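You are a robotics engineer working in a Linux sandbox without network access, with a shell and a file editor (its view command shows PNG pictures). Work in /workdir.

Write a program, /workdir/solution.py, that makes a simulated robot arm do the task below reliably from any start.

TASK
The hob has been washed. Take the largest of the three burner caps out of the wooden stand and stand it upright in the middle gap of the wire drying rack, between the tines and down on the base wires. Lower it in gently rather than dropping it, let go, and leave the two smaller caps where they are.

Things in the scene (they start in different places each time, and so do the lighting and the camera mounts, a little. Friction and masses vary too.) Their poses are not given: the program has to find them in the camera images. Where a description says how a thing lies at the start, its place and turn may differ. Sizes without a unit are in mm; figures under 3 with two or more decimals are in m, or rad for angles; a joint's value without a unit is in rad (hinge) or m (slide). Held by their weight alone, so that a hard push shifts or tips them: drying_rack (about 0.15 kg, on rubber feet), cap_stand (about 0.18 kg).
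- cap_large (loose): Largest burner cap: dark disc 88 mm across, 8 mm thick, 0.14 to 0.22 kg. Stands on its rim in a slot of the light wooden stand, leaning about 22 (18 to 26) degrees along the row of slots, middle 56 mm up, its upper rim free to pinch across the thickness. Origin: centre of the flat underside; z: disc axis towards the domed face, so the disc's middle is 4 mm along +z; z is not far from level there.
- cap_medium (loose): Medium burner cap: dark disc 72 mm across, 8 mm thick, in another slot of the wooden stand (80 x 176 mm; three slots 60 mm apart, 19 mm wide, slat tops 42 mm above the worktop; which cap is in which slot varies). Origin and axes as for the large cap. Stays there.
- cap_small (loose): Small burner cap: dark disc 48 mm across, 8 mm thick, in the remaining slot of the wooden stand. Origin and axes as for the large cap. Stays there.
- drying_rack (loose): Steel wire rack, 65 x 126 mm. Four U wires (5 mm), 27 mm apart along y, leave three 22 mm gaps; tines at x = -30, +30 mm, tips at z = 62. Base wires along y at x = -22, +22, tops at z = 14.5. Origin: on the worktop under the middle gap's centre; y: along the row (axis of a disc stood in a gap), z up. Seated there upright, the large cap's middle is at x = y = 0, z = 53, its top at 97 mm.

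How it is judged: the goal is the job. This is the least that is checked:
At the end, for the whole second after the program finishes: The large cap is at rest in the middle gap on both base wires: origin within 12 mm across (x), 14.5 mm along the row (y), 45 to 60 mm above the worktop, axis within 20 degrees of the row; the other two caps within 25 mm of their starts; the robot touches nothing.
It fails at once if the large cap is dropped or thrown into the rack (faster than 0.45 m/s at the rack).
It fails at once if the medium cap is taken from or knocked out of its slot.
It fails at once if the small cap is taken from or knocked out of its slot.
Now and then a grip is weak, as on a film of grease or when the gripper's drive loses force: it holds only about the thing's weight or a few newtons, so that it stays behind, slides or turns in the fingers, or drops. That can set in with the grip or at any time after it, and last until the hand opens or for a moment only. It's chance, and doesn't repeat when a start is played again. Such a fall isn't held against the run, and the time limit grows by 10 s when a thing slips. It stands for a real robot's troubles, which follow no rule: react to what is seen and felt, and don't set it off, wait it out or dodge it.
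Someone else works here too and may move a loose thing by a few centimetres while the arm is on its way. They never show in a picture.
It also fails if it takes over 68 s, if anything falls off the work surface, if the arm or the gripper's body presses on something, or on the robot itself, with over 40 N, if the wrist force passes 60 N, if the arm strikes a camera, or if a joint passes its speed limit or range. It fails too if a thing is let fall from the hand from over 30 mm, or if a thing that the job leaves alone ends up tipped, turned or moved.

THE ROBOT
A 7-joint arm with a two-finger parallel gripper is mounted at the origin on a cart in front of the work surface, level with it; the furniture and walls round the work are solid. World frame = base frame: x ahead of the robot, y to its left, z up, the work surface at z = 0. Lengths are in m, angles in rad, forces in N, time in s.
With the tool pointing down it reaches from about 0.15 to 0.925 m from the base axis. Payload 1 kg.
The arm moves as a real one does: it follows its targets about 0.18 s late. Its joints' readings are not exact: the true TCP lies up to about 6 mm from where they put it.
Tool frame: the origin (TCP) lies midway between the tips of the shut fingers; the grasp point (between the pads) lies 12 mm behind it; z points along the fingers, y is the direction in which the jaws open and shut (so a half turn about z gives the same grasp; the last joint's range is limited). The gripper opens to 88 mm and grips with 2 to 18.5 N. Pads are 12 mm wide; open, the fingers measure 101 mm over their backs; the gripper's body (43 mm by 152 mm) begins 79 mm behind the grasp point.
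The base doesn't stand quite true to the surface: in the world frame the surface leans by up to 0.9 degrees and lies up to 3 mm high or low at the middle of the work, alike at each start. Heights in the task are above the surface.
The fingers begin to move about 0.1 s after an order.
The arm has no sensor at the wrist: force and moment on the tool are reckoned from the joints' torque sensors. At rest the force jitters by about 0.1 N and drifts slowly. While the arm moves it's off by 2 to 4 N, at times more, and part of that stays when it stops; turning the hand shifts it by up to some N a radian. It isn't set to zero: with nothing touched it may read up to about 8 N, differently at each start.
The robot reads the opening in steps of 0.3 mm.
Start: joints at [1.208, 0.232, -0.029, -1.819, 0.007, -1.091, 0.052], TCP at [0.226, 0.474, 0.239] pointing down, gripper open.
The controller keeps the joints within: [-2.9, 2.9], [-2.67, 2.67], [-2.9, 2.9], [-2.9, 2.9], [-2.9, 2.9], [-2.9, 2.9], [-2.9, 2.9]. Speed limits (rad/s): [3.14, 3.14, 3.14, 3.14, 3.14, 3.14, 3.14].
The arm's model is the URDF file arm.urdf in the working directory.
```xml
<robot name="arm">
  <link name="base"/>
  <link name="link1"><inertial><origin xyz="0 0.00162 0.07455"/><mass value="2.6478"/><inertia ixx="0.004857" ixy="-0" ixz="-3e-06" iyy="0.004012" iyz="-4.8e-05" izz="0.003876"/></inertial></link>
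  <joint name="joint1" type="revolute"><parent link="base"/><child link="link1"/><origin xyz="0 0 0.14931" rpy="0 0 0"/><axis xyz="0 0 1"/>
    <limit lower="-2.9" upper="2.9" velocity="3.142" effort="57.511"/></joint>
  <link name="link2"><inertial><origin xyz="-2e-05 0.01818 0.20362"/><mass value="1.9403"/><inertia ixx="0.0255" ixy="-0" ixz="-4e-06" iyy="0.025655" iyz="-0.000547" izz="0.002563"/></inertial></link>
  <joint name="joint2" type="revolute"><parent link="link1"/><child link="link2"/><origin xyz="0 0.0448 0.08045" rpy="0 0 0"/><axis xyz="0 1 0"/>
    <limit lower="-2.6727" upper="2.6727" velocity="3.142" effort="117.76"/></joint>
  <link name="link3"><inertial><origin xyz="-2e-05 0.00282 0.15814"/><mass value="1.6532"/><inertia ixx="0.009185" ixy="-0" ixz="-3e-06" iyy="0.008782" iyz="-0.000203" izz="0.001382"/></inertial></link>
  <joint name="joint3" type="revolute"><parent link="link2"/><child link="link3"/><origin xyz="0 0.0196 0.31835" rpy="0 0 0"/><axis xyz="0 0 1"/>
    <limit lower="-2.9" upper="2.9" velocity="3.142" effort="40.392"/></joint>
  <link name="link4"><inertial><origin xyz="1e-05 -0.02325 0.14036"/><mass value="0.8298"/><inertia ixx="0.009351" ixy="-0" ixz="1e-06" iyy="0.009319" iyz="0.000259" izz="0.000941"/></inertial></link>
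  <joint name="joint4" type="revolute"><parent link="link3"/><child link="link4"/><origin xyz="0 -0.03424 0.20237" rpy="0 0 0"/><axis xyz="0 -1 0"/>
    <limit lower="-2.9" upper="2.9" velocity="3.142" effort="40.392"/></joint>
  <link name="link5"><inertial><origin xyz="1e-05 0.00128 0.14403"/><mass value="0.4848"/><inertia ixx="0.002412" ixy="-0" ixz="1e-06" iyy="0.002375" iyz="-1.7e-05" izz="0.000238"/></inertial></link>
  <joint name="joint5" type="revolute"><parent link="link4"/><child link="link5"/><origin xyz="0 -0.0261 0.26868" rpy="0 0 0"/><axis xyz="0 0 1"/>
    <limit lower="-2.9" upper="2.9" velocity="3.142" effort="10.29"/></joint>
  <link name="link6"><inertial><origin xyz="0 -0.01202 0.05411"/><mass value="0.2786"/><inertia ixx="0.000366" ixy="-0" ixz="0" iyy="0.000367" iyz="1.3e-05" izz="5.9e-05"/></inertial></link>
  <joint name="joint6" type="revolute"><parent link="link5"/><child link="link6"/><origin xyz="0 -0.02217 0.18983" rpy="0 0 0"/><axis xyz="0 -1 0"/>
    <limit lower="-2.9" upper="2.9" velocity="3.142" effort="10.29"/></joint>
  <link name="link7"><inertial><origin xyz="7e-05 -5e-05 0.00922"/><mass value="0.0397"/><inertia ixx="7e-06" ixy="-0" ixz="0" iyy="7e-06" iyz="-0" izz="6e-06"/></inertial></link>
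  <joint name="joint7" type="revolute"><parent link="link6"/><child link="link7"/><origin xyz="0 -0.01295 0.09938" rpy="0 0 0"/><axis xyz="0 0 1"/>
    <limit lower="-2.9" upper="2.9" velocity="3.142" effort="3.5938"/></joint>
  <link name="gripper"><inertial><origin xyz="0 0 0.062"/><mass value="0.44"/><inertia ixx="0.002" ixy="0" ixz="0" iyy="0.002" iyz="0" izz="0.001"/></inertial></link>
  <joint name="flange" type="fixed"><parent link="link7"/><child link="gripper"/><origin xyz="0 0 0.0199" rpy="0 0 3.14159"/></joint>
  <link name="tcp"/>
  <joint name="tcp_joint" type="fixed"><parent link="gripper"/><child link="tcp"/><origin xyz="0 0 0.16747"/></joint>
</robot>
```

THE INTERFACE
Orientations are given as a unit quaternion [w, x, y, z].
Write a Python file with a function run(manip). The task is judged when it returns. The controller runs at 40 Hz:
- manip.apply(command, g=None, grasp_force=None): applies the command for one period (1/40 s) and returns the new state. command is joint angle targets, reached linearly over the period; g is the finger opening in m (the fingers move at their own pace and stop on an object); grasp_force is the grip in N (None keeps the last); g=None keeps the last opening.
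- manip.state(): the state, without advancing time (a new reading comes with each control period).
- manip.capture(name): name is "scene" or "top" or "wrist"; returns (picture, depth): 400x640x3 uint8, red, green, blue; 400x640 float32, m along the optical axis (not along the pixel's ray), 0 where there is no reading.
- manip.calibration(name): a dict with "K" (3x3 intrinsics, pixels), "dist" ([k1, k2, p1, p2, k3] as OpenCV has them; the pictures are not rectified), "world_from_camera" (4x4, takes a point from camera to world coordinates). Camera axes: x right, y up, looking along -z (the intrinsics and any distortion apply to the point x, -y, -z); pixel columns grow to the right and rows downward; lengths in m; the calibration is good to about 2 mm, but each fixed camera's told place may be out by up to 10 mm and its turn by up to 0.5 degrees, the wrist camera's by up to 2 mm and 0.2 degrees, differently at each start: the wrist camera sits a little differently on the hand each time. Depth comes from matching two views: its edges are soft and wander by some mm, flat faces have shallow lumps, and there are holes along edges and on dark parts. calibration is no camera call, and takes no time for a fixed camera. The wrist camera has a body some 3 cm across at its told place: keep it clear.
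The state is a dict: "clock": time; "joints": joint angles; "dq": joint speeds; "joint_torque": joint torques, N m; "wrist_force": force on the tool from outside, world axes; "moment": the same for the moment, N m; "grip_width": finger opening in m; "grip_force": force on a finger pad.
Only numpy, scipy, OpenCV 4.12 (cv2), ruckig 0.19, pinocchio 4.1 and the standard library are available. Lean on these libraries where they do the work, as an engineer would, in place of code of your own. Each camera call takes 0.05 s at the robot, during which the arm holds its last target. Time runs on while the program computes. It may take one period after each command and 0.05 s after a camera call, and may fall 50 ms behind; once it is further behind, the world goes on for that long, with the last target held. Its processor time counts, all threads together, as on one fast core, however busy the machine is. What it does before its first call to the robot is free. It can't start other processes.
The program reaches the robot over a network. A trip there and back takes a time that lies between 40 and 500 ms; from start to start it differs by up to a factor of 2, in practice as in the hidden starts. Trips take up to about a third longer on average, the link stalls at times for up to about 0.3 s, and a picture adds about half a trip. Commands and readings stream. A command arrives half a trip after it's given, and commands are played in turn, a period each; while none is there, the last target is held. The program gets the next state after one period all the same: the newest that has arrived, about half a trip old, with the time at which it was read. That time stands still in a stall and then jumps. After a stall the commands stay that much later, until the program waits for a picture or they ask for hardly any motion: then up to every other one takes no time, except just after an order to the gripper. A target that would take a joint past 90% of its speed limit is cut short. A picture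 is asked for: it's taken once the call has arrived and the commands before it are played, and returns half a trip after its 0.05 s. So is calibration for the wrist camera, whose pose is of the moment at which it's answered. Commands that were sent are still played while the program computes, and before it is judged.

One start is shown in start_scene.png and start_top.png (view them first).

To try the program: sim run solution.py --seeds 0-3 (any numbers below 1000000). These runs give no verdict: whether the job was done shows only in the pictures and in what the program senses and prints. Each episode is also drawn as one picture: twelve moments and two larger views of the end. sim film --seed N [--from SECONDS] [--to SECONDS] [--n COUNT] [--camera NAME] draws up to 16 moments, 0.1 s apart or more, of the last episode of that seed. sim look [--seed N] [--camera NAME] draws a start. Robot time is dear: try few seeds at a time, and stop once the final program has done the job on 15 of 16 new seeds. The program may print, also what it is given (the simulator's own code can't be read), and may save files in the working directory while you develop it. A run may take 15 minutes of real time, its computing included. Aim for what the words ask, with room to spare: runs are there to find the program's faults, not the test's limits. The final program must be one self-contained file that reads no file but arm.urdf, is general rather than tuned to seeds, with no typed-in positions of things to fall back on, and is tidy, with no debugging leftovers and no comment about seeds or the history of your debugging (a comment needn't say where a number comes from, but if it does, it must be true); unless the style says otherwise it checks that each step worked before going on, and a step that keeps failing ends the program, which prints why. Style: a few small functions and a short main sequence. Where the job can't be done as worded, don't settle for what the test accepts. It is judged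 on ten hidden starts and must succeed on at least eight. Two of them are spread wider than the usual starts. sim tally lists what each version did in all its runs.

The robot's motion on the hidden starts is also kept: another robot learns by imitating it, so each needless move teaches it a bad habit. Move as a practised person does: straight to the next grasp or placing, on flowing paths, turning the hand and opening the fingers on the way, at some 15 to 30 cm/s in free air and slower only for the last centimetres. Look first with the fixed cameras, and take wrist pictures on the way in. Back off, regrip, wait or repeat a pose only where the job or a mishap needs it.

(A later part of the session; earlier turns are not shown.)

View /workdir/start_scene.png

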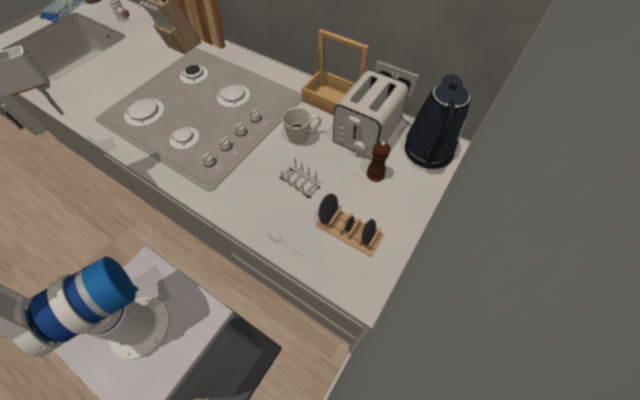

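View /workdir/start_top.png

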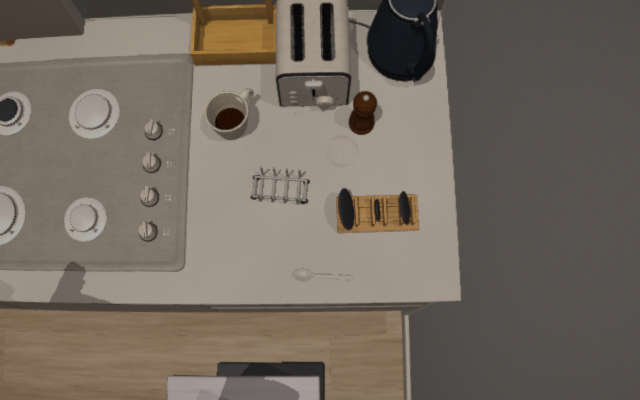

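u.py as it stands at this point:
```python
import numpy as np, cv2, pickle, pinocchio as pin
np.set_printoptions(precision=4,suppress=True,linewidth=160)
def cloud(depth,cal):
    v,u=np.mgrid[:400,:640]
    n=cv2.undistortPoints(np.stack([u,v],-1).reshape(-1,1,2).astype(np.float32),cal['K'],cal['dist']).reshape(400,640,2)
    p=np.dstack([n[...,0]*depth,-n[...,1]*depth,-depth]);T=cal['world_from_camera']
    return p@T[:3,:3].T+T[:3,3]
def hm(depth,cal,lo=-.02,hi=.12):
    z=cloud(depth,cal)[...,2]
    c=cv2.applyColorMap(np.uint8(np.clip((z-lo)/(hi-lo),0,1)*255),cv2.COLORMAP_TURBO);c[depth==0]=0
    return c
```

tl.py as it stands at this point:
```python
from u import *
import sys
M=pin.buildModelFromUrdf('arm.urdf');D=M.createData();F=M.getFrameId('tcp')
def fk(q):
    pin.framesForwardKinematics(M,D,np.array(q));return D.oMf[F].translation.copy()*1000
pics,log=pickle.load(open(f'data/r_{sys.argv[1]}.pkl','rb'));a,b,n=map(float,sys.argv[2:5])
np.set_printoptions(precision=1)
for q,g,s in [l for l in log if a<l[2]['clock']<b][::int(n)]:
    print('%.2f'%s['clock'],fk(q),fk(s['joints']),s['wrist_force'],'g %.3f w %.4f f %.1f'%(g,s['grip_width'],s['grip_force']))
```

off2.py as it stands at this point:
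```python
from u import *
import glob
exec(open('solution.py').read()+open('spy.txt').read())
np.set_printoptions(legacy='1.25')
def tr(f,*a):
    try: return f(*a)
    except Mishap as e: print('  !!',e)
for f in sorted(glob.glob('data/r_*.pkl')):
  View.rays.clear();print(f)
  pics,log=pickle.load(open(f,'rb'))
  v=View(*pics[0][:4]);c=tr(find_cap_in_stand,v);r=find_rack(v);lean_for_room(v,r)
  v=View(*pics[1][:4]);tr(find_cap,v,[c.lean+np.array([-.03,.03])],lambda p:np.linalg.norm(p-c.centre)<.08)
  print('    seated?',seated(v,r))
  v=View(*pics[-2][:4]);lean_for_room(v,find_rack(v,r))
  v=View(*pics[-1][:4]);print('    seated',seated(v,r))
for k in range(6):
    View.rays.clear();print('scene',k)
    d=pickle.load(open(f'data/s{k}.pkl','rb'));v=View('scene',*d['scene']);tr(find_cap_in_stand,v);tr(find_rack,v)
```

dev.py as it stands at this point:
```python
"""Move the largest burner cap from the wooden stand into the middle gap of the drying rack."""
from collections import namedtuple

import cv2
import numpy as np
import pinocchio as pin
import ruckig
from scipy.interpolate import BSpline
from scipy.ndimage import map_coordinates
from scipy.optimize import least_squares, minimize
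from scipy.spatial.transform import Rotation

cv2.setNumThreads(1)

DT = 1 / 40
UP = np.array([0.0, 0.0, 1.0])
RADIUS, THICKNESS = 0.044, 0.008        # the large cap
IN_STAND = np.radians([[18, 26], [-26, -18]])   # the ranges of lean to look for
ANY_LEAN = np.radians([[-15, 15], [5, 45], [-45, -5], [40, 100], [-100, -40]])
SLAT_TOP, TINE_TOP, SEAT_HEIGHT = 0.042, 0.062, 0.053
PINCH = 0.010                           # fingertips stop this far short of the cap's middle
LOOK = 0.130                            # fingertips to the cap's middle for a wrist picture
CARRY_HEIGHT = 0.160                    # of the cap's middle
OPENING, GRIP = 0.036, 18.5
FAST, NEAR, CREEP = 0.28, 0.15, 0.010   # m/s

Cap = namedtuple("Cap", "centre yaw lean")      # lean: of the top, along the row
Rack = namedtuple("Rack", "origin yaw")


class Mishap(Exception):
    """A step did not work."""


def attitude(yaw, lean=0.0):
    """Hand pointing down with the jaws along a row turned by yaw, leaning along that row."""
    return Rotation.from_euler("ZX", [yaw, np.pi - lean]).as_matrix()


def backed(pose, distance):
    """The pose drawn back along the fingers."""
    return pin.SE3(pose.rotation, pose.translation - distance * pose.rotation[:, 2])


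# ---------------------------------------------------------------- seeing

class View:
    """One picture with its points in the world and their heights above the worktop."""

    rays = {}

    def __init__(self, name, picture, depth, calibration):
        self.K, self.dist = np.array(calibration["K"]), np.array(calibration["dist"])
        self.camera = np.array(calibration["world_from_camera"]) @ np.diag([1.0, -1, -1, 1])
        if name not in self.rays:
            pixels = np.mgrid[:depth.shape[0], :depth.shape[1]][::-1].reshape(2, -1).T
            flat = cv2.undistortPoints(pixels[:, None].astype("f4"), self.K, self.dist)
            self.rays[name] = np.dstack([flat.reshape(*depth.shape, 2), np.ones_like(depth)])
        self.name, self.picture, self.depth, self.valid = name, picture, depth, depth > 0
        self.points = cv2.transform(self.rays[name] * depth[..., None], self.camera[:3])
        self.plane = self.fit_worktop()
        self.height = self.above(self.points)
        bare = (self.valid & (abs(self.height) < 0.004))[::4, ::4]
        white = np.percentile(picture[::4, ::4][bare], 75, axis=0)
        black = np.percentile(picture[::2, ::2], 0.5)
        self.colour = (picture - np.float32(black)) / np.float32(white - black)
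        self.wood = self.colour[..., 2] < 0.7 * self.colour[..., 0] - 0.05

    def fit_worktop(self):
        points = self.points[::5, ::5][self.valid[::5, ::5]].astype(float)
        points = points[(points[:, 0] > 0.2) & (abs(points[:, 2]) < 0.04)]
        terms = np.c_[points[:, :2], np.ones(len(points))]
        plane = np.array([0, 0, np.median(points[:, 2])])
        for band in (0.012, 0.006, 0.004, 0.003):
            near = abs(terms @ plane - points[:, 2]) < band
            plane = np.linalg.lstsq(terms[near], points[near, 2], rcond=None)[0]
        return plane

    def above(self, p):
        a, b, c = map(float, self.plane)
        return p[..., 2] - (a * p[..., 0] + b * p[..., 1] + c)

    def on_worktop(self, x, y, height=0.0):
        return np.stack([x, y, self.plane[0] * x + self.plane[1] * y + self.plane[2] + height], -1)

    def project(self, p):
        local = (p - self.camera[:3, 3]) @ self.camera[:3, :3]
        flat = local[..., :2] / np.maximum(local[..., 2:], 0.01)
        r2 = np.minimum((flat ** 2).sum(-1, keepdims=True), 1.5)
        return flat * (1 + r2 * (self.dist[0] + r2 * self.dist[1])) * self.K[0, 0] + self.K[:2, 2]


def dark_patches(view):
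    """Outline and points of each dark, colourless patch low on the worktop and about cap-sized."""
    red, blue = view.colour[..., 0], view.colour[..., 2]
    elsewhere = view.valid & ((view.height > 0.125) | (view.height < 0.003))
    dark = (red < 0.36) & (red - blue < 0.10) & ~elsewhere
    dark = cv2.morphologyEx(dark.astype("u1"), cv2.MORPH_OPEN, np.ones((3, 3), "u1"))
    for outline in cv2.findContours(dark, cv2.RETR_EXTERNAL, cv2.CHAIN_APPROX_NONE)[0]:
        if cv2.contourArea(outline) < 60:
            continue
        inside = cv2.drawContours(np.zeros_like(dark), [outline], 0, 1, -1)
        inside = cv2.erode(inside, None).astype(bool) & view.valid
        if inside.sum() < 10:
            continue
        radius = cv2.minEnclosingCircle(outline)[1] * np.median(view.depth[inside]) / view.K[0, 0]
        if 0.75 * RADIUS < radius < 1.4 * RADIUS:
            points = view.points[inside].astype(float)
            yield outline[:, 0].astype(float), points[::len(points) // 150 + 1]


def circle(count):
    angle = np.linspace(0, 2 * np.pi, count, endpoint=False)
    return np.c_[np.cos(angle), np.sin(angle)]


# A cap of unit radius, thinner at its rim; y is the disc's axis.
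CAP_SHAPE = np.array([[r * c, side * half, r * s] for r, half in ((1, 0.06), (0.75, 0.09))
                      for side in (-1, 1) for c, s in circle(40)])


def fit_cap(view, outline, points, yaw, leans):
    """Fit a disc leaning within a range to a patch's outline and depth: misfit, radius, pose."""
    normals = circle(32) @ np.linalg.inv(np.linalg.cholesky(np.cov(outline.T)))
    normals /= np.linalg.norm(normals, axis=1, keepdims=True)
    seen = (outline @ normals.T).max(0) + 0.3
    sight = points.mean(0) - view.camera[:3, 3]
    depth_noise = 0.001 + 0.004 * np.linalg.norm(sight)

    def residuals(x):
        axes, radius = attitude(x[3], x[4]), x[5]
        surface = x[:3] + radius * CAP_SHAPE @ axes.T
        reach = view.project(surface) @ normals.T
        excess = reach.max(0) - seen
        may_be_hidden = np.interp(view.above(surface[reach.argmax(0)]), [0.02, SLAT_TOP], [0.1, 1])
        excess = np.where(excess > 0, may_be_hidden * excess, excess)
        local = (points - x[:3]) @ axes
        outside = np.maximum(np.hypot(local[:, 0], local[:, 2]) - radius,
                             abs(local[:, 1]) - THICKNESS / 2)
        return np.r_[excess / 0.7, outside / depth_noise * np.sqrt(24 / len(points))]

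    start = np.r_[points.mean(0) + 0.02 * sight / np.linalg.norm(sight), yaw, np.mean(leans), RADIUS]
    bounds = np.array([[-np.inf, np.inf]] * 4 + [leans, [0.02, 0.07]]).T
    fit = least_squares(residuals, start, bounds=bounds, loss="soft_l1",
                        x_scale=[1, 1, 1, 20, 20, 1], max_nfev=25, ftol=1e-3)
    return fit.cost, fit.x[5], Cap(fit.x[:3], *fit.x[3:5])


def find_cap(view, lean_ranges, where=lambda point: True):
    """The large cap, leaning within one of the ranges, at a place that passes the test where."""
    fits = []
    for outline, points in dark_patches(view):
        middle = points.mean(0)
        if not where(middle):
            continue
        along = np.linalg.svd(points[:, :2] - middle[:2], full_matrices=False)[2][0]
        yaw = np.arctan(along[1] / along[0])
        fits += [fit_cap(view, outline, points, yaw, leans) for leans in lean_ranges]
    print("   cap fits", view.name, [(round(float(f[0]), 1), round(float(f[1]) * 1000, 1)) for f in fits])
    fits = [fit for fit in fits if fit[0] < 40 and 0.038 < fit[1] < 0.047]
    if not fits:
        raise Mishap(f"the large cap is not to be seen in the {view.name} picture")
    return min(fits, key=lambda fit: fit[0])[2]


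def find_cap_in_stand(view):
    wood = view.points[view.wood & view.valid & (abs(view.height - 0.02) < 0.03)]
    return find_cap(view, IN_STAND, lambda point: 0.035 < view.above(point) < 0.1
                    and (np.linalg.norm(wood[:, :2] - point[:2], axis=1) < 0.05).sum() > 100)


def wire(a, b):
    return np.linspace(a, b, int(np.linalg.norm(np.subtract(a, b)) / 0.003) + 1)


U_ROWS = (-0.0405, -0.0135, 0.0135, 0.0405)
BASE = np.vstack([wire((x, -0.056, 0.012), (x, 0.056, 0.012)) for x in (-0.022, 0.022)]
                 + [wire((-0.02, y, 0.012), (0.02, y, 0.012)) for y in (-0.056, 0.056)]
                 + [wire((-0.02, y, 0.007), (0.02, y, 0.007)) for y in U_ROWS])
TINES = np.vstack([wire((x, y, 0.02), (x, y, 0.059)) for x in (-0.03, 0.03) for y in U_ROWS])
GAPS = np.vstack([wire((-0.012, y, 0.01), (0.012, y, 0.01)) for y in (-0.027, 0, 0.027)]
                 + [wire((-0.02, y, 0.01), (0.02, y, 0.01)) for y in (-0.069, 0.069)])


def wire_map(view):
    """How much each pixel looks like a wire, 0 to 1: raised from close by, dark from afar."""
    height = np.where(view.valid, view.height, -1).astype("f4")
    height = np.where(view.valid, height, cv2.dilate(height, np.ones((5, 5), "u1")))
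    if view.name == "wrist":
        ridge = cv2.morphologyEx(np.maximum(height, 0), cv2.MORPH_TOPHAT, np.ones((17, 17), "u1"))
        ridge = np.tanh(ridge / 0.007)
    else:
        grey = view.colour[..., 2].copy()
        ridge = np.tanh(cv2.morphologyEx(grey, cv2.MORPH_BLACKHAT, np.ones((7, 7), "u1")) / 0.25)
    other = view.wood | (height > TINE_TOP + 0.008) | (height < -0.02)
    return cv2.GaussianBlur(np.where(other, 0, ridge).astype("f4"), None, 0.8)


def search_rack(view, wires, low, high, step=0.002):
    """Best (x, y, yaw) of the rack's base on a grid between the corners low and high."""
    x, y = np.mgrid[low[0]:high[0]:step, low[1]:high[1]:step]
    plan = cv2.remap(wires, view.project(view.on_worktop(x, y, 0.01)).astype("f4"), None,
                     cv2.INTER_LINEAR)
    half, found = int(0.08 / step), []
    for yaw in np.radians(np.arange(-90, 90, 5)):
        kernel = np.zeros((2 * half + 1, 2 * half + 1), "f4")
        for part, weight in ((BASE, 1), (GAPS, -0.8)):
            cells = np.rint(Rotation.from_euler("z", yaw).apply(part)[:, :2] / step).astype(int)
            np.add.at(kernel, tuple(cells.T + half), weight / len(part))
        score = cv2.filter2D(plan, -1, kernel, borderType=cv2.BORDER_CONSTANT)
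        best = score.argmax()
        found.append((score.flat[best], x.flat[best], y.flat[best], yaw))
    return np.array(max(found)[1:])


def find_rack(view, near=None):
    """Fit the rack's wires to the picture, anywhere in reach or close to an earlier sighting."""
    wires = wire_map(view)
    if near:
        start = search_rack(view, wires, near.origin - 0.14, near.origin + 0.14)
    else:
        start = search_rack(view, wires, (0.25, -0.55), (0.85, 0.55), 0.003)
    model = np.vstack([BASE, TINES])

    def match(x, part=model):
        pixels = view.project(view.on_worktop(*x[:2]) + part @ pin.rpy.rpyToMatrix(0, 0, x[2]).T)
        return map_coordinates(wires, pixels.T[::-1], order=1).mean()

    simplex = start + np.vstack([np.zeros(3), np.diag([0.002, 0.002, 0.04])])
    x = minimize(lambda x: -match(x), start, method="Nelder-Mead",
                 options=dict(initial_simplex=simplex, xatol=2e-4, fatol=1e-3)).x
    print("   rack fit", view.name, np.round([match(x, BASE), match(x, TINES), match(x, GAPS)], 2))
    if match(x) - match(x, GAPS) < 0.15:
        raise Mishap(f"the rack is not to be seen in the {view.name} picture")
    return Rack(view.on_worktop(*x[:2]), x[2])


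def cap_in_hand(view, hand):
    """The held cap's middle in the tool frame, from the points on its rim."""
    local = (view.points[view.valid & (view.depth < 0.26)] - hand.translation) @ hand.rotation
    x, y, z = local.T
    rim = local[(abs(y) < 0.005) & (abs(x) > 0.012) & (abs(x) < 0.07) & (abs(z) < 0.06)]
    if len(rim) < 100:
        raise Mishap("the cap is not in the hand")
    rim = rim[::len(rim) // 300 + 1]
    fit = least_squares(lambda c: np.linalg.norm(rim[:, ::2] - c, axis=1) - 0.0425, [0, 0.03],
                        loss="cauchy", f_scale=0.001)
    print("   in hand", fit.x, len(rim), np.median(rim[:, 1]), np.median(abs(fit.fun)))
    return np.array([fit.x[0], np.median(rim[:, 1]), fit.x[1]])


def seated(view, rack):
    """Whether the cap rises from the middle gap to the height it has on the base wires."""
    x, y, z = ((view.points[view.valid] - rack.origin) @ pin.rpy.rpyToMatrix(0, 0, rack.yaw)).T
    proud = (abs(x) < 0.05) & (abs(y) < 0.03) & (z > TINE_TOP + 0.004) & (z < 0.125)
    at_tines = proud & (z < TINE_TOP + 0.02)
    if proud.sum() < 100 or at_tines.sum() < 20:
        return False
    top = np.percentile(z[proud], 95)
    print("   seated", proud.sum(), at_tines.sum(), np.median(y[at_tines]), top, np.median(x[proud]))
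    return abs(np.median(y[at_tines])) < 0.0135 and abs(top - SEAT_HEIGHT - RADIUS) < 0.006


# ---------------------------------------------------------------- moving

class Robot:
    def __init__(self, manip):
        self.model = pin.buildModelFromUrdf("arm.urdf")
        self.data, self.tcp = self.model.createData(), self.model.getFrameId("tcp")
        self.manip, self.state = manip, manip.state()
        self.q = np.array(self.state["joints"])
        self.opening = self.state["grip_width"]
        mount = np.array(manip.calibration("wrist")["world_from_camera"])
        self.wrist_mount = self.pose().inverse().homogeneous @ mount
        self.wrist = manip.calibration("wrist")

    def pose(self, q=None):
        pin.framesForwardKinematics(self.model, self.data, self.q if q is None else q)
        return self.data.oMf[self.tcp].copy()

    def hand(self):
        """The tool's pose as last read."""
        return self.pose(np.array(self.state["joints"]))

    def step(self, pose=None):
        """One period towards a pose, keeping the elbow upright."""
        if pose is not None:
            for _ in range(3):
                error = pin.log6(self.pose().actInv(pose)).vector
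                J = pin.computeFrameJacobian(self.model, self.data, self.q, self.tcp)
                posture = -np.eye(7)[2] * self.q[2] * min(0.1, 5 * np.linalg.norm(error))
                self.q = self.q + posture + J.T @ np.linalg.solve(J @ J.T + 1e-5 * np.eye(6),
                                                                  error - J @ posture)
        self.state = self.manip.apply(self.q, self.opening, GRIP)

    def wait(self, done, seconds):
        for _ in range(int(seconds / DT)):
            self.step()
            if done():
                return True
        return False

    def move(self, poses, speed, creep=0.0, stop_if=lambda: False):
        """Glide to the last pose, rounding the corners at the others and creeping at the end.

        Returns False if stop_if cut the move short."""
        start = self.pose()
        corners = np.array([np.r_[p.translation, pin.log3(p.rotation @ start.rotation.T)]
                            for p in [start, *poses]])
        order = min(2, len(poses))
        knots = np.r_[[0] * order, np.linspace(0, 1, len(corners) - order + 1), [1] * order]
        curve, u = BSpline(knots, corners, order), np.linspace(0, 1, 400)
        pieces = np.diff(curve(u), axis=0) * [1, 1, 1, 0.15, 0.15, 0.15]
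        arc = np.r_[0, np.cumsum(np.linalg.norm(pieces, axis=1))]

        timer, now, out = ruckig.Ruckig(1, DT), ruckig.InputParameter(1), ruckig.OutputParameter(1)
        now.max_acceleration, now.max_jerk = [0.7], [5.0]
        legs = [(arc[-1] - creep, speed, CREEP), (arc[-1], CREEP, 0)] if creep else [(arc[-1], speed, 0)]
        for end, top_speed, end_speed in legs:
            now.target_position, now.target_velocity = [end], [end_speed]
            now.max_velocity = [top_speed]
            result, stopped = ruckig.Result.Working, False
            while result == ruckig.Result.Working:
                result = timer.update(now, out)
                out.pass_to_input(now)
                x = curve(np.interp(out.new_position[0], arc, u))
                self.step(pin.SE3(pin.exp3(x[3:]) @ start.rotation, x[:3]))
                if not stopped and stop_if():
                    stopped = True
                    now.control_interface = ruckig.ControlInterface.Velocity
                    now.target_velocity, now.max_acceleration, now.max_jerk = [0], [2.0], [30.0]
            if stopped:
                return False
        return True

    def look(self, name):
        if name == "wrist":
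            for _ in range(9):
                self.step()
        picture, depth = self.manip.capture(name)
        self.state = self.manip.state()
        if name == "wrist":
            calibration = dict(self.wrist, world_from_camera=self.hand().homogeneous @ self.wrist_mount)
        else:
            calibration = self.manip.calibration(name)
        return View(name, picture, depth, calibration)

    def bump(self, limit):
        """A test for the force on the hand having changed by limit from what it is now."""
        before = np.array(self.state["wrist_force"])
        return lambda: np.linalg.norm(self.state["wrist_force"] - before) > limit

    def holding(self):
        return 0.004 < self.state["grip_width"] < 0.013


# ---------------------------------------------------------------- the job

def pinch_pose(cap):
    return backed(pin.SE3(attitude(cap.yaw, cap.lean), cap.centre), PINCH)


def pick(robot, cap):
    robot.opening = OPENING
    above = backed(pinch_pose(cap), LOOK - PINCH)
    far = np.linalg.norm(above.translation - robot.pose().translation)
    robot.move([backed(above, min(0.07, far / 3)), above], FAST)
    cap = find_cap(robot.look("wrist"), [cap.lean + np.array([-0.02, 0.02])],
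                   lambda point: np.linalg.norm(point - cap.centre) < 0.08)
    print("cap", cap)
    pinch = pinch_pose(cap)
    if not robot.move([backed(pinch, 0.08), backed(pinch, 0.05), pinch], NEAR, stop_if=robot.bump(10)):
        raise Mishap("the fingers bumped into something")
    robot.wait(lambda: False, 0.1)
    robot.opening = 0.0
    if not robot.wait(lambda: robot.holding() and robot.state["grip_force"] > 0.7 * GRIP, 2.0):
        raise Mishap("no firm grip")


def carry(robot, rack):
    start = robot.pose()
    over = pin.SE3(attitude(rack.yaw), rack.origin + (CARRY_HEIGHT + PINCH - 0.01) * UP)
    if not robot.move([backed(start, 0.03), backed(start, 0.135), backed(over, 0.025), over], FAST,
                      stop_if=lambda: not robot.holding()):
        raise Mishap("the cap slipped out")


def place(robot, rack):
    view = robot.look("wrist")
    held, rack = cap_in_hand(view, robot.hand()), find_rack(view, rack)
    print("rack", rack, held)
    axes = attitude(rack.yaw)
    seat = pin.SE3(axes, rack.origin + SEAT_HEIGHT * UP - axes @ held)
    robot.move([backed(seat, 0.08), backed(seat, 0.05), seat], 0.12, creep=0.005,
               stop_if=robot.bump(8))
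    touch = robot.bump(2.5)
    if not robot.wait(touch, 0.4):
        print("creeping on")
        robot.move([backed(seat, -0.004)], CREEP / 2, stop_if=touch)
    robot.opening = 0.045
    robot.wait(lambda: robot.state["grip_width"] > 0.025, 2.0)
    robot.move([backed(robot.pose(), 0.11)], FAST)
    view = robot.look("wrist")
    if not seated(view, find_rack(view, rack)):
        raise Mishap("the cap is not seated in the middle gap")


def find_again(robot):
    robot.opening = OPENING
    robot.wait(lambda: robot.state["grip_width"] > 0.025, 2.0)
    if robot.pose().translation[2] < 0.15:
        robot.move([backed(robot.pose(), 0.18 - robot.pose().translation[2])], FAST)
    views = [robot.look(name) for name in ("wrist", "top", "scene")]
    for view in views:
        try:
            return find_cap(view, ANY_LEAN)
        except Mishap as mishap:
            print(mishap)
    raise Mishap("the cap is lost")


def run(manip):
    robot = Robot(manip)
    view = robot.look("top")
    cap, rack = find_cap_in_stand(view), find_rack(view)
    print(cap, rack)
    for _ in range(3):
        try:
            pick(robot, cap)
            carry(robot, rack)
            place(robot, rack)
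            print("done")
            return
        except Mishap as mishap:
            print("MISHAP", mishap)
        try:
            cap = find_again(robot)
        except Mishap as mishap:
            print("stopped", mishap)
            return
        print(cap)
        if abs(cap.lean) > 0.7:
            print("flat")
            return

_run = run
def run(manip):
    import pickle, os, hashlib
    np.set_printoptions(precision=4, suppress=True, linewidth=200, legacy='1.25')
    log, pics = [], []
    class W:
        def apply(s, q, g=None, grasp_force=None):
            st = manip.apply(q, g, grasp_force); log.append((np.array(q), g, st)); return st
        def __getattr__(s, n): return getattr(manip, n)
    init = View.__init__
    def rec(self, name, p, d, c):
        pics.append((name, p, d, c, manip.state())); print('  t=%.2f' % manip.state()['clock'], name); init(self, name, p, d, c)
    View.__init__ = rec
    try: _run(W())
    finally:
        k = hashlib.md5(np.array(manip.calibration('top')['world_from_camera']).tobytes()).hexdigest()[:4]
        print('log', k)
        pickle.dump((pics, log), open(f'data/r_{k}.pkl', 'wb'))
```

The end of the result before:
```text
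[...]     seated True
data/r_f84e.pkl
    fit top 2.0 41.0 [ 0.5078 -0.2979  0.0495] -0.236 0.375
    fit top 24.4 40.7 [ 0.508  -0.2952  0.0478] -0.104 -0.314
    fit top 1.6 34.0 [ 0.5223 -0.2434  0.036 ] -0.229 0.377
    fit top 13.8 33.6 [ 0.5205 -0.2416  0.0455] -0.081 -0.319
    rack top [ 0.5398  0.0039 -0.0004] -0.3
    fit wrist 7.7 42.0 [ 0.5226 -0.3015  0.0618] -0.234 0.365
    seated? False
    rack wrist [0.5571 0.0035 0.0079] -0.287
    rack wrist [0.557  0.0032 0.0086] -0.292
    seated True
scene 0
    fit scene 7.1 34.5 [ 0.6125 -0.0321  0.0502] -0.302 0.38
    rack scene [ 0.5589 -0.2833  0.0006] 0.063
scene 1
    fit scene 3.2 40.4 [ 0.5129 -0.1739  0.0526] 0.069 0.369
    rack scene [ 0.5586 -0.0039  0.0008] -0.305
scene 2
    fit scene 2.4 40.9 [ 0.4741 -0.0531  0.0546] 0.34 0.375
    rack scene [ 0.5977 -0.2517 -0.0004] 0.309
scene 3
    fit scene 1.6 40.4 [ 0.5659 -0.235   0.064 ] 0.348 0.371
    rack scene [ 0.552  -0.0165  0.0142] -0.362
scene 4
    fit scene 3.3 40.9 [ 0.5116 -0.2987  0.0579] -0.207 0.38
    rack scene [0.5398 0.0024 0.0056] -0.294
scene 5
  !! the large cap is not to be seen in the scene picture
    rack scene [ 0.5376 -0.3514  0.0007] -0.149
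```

```bash
cd /workdir; cat > inj.txt <<'E'

_fr = find_rack; _n = [0]
def find_rack(view, near=None):
    r = _fr(view, near)
    if view.name == 'wrist':
        _n[0] += 1
        if _n[0] == 1: return Rack(r.origin + turned(r.yaw) @ [0, SHIFT, 0], r.yaw)
    return r
E
cat solution.py spy.txt wrap.txt > dev.py; sim run dev.py --seeds 13
(cat solution.py spy.txt inj.txt wrap.txt; echo "SHIFT=0.027") > dev.py; sim run dev.py --seeds 20
(cat solution.py spy.txt inj.txt wrap.txt; echo "SHIFT=0.0135") > dev.py; sim run dev.py --seeds 21
cat > off3.py <<'E'
from u import *
import glob,time
exec(open('solution.py').read())
for f in sorted(glob.glob('data/r_*.pkl')):
  View.rays.clear()
  pics,log=pickle.load(open(f,'rb'));v=View(*pics[0][:4]);t=time.process_time()
  try: c=find_cap(v,ANY_LEAN);print(c.centre-find_cap_in_stand(v).centre,round(c.lean,2),round(time.process_time()-t,2))
  except Mishap as e: print(e)
E
OMP_NUM_THREADS=1 python3 off3.py
```

```text
seed 13: ran (13.33 s, 0.45 s of it while the program computed)
  peaks (forces smoothed over 0.04 s; joint_speed as a share of its limit): {'wrist_N': 12.39, 'joint_speed': 0.3}; upsets: ['drying_rack was moved 32 mm at 7.2 s']
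  printed:
      t=0.20 top
        fit top 3.5 34.5 [ 0.5378 -0.1626  0.0596] -0.337 0.366
        fit top 15.2 34.8 [ 0.5365 -0.1614  0.0672] -0.151 -0.452
        fit top 2.4 42.4 [ 0.5613 -0.1034  0.0622] -0.333 0.365
        rack top [ 0.4663 -0.3557  0.0082] -0.175
      t=3.88 wrist
        fit wrist 6.0 41.7 [ 0.5592 -0.1082  0.0652] -0.358 0.358
      t=8.19 wrist
        held [-0.0015  0.001   0.0114]
        rack wrist [ 0.4499 -0.3962  0.0055] -0.183
        lean 0.115
      t=11.93 wrist
        rack wrist [ 0.4492 -0.3953  0.0077] -0.184
    done: the large cap stands in the middle gap
    log ce33
seed 13 drawn, picture: /workdir/pics/film_25_13.png
1 run
seed 20: ran (22.09 s, 0.82 s of it while the program computed)
  peaks (forces smoothed over 0.04 s; joint_speed as a share of its limit): {'wrist_N': 9.96, 'joint_speed': 0.28}; upsets: ['drying_rack was moved 26 mm at 4.6 s']
  printed:
      t=0.24 top
        fit top 2.7 43.0 [ 0.4943 -0.1202  0.0565] 0.355 0.389
        fit top 3.5 33.9 [ 0.5152 -0.1802  0.0464] 0.327 0.394
        fit top 16.5 34.5 [ 0.5131 -0.1773  0.0468] 0.45 -0.319
        rack top [ 0.5262 -0.3351  0.0072] -0.175
      t=3.73 wrist
        fit wrist 8.2 42.6 [ 0.5005 -0.111   0.0632] 0.323 0.364
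      t=7.93 wrist
        held [-0.0014  0.0003  0.0093]
        rack wrist [ 0.5078 -0.3219  0.0056] 0.033
        lean 0.17
      t=11.80 wrist
        rack wrist [ 0.5078 -0.3208  0.007 ] 0.011
    the cap is not in the middle gap
        fit wrist 3.8 35.9 [ 0.5195 -0.1737  0.0538] 0.32 0.345
      t=12.15 scene
        fit scene 10.8 44.2 [ 0.4965 -0.2928  0.0614] -0.066 0.262
        fit scene 7.0 43.2 [ 0.4966 -0.2929  0.0621] -0.064 0.309
      t=13.26 wrist
        fit wrist 11.0 42.3 [ 0.5073 -0.2904  0.0598] 0.008 0.31
      t=16.91 wrist
        held [-0.0007  0.0002  0.0101]
        rack wrist [ 0.5074 -0.322   0.0059] 0.04
      t=20.67 wrist
        rack wrist [ 0.507  -0.323   0.0067] 0.007
    done: the large cap stands in the middle gap
    log 9dd8
seed 20 drawn, picture: /workdir/pics/film_26_20.png
1 run
seed 21: ran (16.82 s, 0.62 s of it while the program computed)
  peaks (forces smoothed over 0.04 s; joint_speed as a share of its limit): {'wrist_N': 32.7, 'joint_speed': 0.3}
  printed:
      t=0.35 top
        fit top 2.2 34.6 [ 0.5256 -0.1339  0.0528] -0.105 0.384
        fit top 20.1 34.7 [ 0.524  -0.1332  0.061 ] 0.078 -0.425
        fit top 1.8 41.5 [ 0.5206 -0.191   0.062 ] -0.104 0.381
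        rack top [0.4631 0.0387 0.0117] -0.295
      t=4.29 wrist
        fit wrist 8.3 41.9 [ 0.5189 -0.1996  0.064 ] -0.102 0.365
      t=8.53 wrist
        held [-0.0025  0.0006  0.011 ]
        rack wrist [0.462  0.0293 0.0082] -0.278
        lean 0.17
    the cap did not go down into the gap
      t=11.26 wrist
        held [-0.0128  0.0003  0.0002]
        rack wrist [0.4527 0.0226 0.0084] -0.248
        lean -0.17
      t=15.35 wrist
        rack wrist [0.4534 0.0199 0.009 ] -0.246
    done: the large cap stands in the middle gap
    log 080b
seed 21 drawn, picture: /workdir/pics/film_27_21.png
1 run
[-0.0001  0.      0.0004] 0.38 0.94
[-0.      0.0001  0.0002] 0.37 0.46
[0.     0.0002 0.0003] 0.36 0.76
[-0.      0.      0.0002] 0.38 0.69
[ 0.0008 -0.0004 -0.0025] 0.43 0.65
[-0.      0.0001  0.    ] 0.37 0.79
[ 0.     -0.0002 -0.0002] 0.4 0.37
[-0.0003  0.0003  0.0016] 0.36 0.35
[-0.0001  0.0001  0.0002] 0.37 0.63
[-0.     -0.0001 -0.    ] 0.39 0.36
[ 0.0004 -0.0001 -0.0018] 0.39 0.39
[0.     0.0002 0.0009] 0.34 0.79
[0.     0.0001 0.0003] 0.37 0.72
[-0.      0.0004  0.0012] 0.34 0.57
[-0.      0.0002  0.0001] 0.36 0.58
[0.     0.0003 0.0004] 0.35 1.06
[-0.0002  0.0001  0.0007] 0.37 0.75
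[-0.0002  0.0002  0.0009] 0.37 0.88
```

```bash
cd /workdir; python3 tl.py ce33 8.2 11.4 4; python3 -c "
from u import *
exec(open('solution.py').read())
for k in ('ce33','080b','9dd8','df55'):
  View.rays.clear();pics,log=pickle.load(open(f'data/r_{k}.pkl','rb'));r=find_rack(View(*pics[0][:4]));v=View(*pics[-1][:4]);r=find_rack(v,r)
  x,y,z=v.points_in(r.origin,turned(r.yaw));p=(abs(x)<.05)&(abs(y)<.03)&(z>.066)&(z<.125)
  print(k,np.median(y[p&(z<.082)]),np.median(y[p&(z>.088)]),np.percentile(z[p],95),np.polyfit(z[p],y[p],1))
"
```

View /workdir/pics/film_25_13.png

```text
8.30 [ 466.3 -355.7  158. ] [ 467. -355.  159.] [1.  8.8 1.4] g 0.000 w 0.0081 f 18.4
8.38 [ 465.8 -357.   157.7] [ 466.9 -355.2  158.7] [1.2 8.6 1.4] g 0.000 w 0.0081 f 18.4
8.47 [ 463.5 -363.1  156.1] [ 466.8 -355.3  158.4] [1.5 8.7 1.3] g 0.000 w 0.0081 f 18.4
8.60 [ 459.6 -373.2  152.8] [ 466.7 -356.1  157.9] [1.5 9.  1.2] g 0.000 w 0.0081 f 18.4
8.69 [ 455.6 -383.5  148. ] [ 465.7 -359.6  156.9] [1.7 8.7 0.5] g 0.000 w 0.0081 f 18.4
8.79 [ 452.4 -391.9  139.8] [ 462.1 -367.6  154.6] [2.7 8.2 1.2] g 0.000 w 0.0081 f 18.4
8.90 [ 452.  -392.9  127. ] [ 457.7 -377.9  150.4] [0.4 8.9 0.9] g 0.000 w 0.0081 f 18.4
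8.99 [ 452.  -392.9  114. ] [ 454.7 -385.8  144.6] [2.7 8.7 0.6] g 0.000 w 0.0081 f 18.4
9.09 [ 452.  -392.9  101. ] [ 452.8 -390.4  134.7] [1.9 9.7 0.6] g 0.000 w 0.0081 f 18.4
9.19 [ 452.  -392.9   88.3] [ 452.3 -391.8  122.5] [ 1.3  8.6 -0.4] g 0.000 w 0.0081 f 18.4
9.29 [ 452.  -392.9   78.8] [ 452.2 -392.4  109.8] [ 1.7  7.4 -0.3] g 0.000 w 0.0081 f 18.4
9.39 [ 452.  -392.9   75.3] [ 452.1 -392.6   97.2] [ 1.5  8.2 -1.8] g 0.000 w 0.0081 f 18.4
9.49 [ 452.  -392.9   74.2] [ 451.9 -392.5   86.1] [ 1.   8.3 -0.5] g 0.000 w 0.0081 f 18.4
9.60 [ 452.  -392.9   73.2] [ 451.5 -392.7   78.8] [ 2.   8.2 -0.3] g 0.000 w 0.0081 f 18.4
9.70 [ 452.  -392.9   72.2] [ 451.7 -393.1   76. ] [2.6 8.1 0.6] g 0.000 w 0.0081 f 18.4
9.78 [ 452.  -392.9   71.2] [ 452.  -393.1   74.8] [2.5 8.  0.9] g 0.000 w 0.0081 f 18.4
9.89 [ 452.  -392.9   70.2] [ 452.1 -393.1   73.5] [2.9 8.2 1.2] g 0.000 w 0.0081 f 18.4
9.99 [ 452.  -392.9   69.2] [ 452.  -393.2   72.5] [2.  8.7 4.2] g 0.000 w 0.0081 f 18.4
10.10 [ 452.  -392.9   68.8] [ 452.  -393.4   72.2] [ 0.6 10.   8.6] g 0.000 w 0.0081 f 18.4
10.19 [ 452.  -392.9   68.8] [ 452.  -393.7   72. ] [-0.7 10.8 11.7] g 0.000 w 0.0081 f 18.4
10.29 [ 452.  -392.9   68.8] [ 452.  -393.8   71.9] [-1.2 11.7 13.6] g 0.040 w 0.0081 f 18.4
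10.39 [ 452.  -392.9   68.8] [ 452.1 -393.9   71.9] [-1.4 11.9 14.1] g 0.040 w 0.0081 f 18.4
10.49 [ 452.  -392.9   68.8] [ 452.7 -393.7   69.9] [2.3 7.9 2.4] g 0.040 w 0.0200 f 0.0
10.60 [ 452.  -392.8   69.1] [ 452.2 -393.3   68.8] [2.4 7.5 2.3] g 0.040 w 0.0365 f 0.0
10.70 [ 452.1 -392.4   73.2] [ 452.1 -393.2   68.7] [2.5 7.6 2.3] g 0.040 w 0.0396 f 0.0
10.80 [ 452.3 -391.2   83.9] [ 451.9 -393.1   68.7] [2.7 7.5 1.9] g 0.040 w 0.0399 f 0.0
10.88 [ 452.7 -389.1  101.7] [ 451.2 -392.4   69.3] [3.2 7.8 1.4] g 0.040 w 0.0399 f 0.0
10.99 [ 453.2 -386.5  124.7] [ 450.1 -391.    75.8] [2.6 8.7 0.8] g 0.040 w 0.0399 f 0.0
11.09 [ 453.7 -383.8  148.4] [ 451.  -390.7   87.8] [2.1 9.  0.1] g 0.040 w 0.0399 f 0.0
11.19 [ 454.1 -381.6  167.9] [ 451.5 -389.2  102.6] [1.  8.4 0.2] g 0.040 w 0.0399 f 0.0
11.29 [ 454.4 -380.2  180.6] [ 452.3 -387.   122.7] [ 1.7 10.6  0.4] g 0.040 w 0.0399 f 0.0
11.39 [ 454.5 -379.5  186.3] [ 453.3 -384.9  144.6] [ 1.7  9.  -0. ] g 0.040 w 0.0399 f 0.0
ce33 0.0076384964203043415 0.013800272718827384 0.09419195711325914 [ 0.299  -0.0138]
080b -0.009075998653504981 -0.01607553049815786 0.09249829208189793 [-0.3395  0.0154]
9dd8 0.001119239259736642 -0.0008121742837022359 0.0963341158306468 [-0.0639  0.0052]
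df55 -0.0008541707544392505 -0.0027709523255737205 0.09624498374611498 [-0.0582  0.0026]
```

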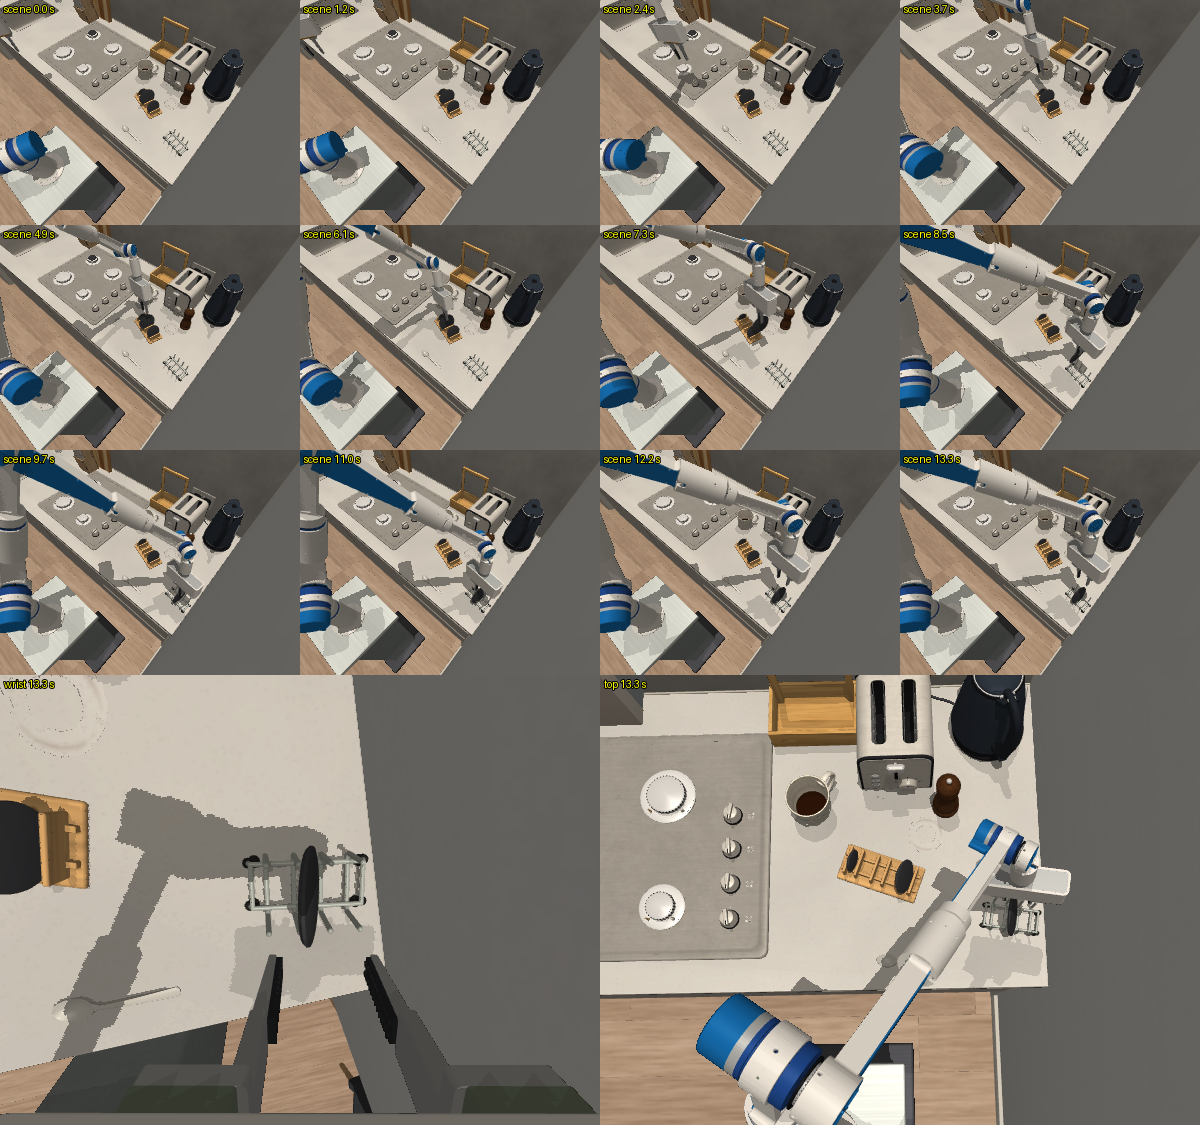

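```bash
cd /workdir; cat > off4.py <<'E'
from u import *
import glob
exec(open('solution.py').read())
M=pin.buildModelFromUrdf('arm.urdf');D=M.createData();F=M.getFrameId('tcp')
def fk(q): pin.framesForwardKinematics(M,D,np.array(q));return D.oMf[F].copy()
for f in sorted(glob.glob('data/r_*.pkl')):
  View.rays.clear()
  pics,log=pickle.load(open(f,'rb'));r=find_rack(View(*pics[0][:4]));p=pics[-2];v=View(*p[:4]);r=find_rack(v,r);h=fk(p[4]['joints']);held=cap_in_hand(v,h)
  L=[l[2] for l in log if l[2]['clock']>p[4]['clock'] and l[2]['grip_force']>5];e=fk(L[-1]['joints']);df=L[-1]['wrist_force']-L[-25]['wrist_force']
  c=(e*held-r.origin)@turned(r.yaw)
  x,y,z=v.points_in(r.origin,turned(r.yaw));loc=np.median(z[(np.hypot(x,y)<.1)&(abs(z)<.003)])
  dz=h.translation[2]-fk(p[4]['joints']-.05*p[4]['dq']).translation[2]
  print(f,'centre',(c*1000).round(1),'local %.1f dq %.1f'%(loc*1000,dz*1000),'F',df.round(1),'y %.2f'%r.origin[1],(held*1000).round(1))
E
OMP_NUM_THREADS=1 python3 off4.py
```

```text
data/r_080b.pkl centre [ 0.4 -2.1 52.6] local -0.6 dq -0.2 F [-0.7  0.2  4.5] y 0.02 [-12.8   0.3   0.2]
data/r_0b20.pkl centre [ 0.1 -0.  53.8] local -0.7 dq -0.1 F [-2.7  0.1  4.9] y -0.05 [-2.5  0.7 10.9]
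data/r_1fc0.pkl centre [-0.1 -0.2 53.7] local 0.0 dq 0.0 F [-1.5  1.2  5.9] y -0.34 [-2.  -0.4 10.9]
data/r_44b9.pkl centre [ 0.6  0.  52.7] local -0.7 dq -0.1 F [-1.1 -0.1  5.1] y -0.05 [-1.6  0.7 11.6]
data/r_5782.pkl centre [ 0.4  0.3 52.6] local -0.5 dq -0.2 F [-3.4  1.1 10.4] y -0.07 [-1.4 -1.3 11.9]
data/r_5917.pkl centre [ 0.6  0.1 54. ] local -0.8 dq -0.3 F [-3.3  0.7  8.6] y -0.01 [-2.8  0.8 10.8]
data/r_6565.pkl centre [-0.1 -0.5 53.4] local 0.1 dq -0.1 F [-1.9  0.2  4.7] y -0.34 [-2.5  0.5 11.5]
data/r_6903.pkl centre [-0.   0.1 53.6] local -0.7 dq -0.1 F [-2.  -0.5  4.6] y 0.00 [-2.1 -0.1 10.4]
data/r_95f3.pkl centre [ 0.7 -0.7 54. ] local 0.1 dq -0.0 F [-2.7  0.6  7.6] y -0.25 [-1.2 -0.9 10.7]
data/r_9dd8.pkl centre [-0.3 -1.1 54.2] local 0.0 dq -0.2 F [-2.4  2.6  9.7] y -0.32 [-0.7  0.2 10.1]
data/r_a51b.pkl centre [-0.  -0.1 53.5] local -0.6 dq -0.2 F [-2.3  1.2  3.6] y -0.03 [-2.2 -0.8 11.5]
data/r_c516.pkl centre [-0.1 -0.3 54.1] local 0.1 dq -0.0 F [-1.4  1.6  4.8] y -0.36 [-1.5  0.6 11.3]
data/r_ccd6.pkl centre [ 0.3 -1.6 55.3] local 0.1 dq -0.4 F [-2.7  1.2  7. ] y -0.27 [-1.8  0.5 10.8]
data/r_ce33.pkl centre [ 0.2  0.4 55.1] local 0.1 dq -0.5 F [-4.   3.8 13.2] y -0.40 [-1.5  1.  11.4]
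data/r_d10d.pkl centre [ 1.1  0.  54.7] local -0.9 dq -0.3 F [-3.3  0.7  7.7] y -0.02 [-2.1  0.5  9.4]
data/r_deb1.pkl centre [-0.1  0.  53.5] local 0.1 dq -0.1 F [-0.9 -0.3  3.9] y -0.25 [-1.4  0.1 10.8]
data/r_df55.pkl centre [-0.3 -1.  54.4] local 0.2 dq -0.0 F [-2.6  0.9  6. ] y -0.36 [-1.   0.9 11.3]
data/r_f84e.pkl centre [ 0.2  0.  52.5] local -0.9 dq -0.1 F [-3.2  0.9  8.5] y 0.00 [-1.1  0.3 11.3]
```

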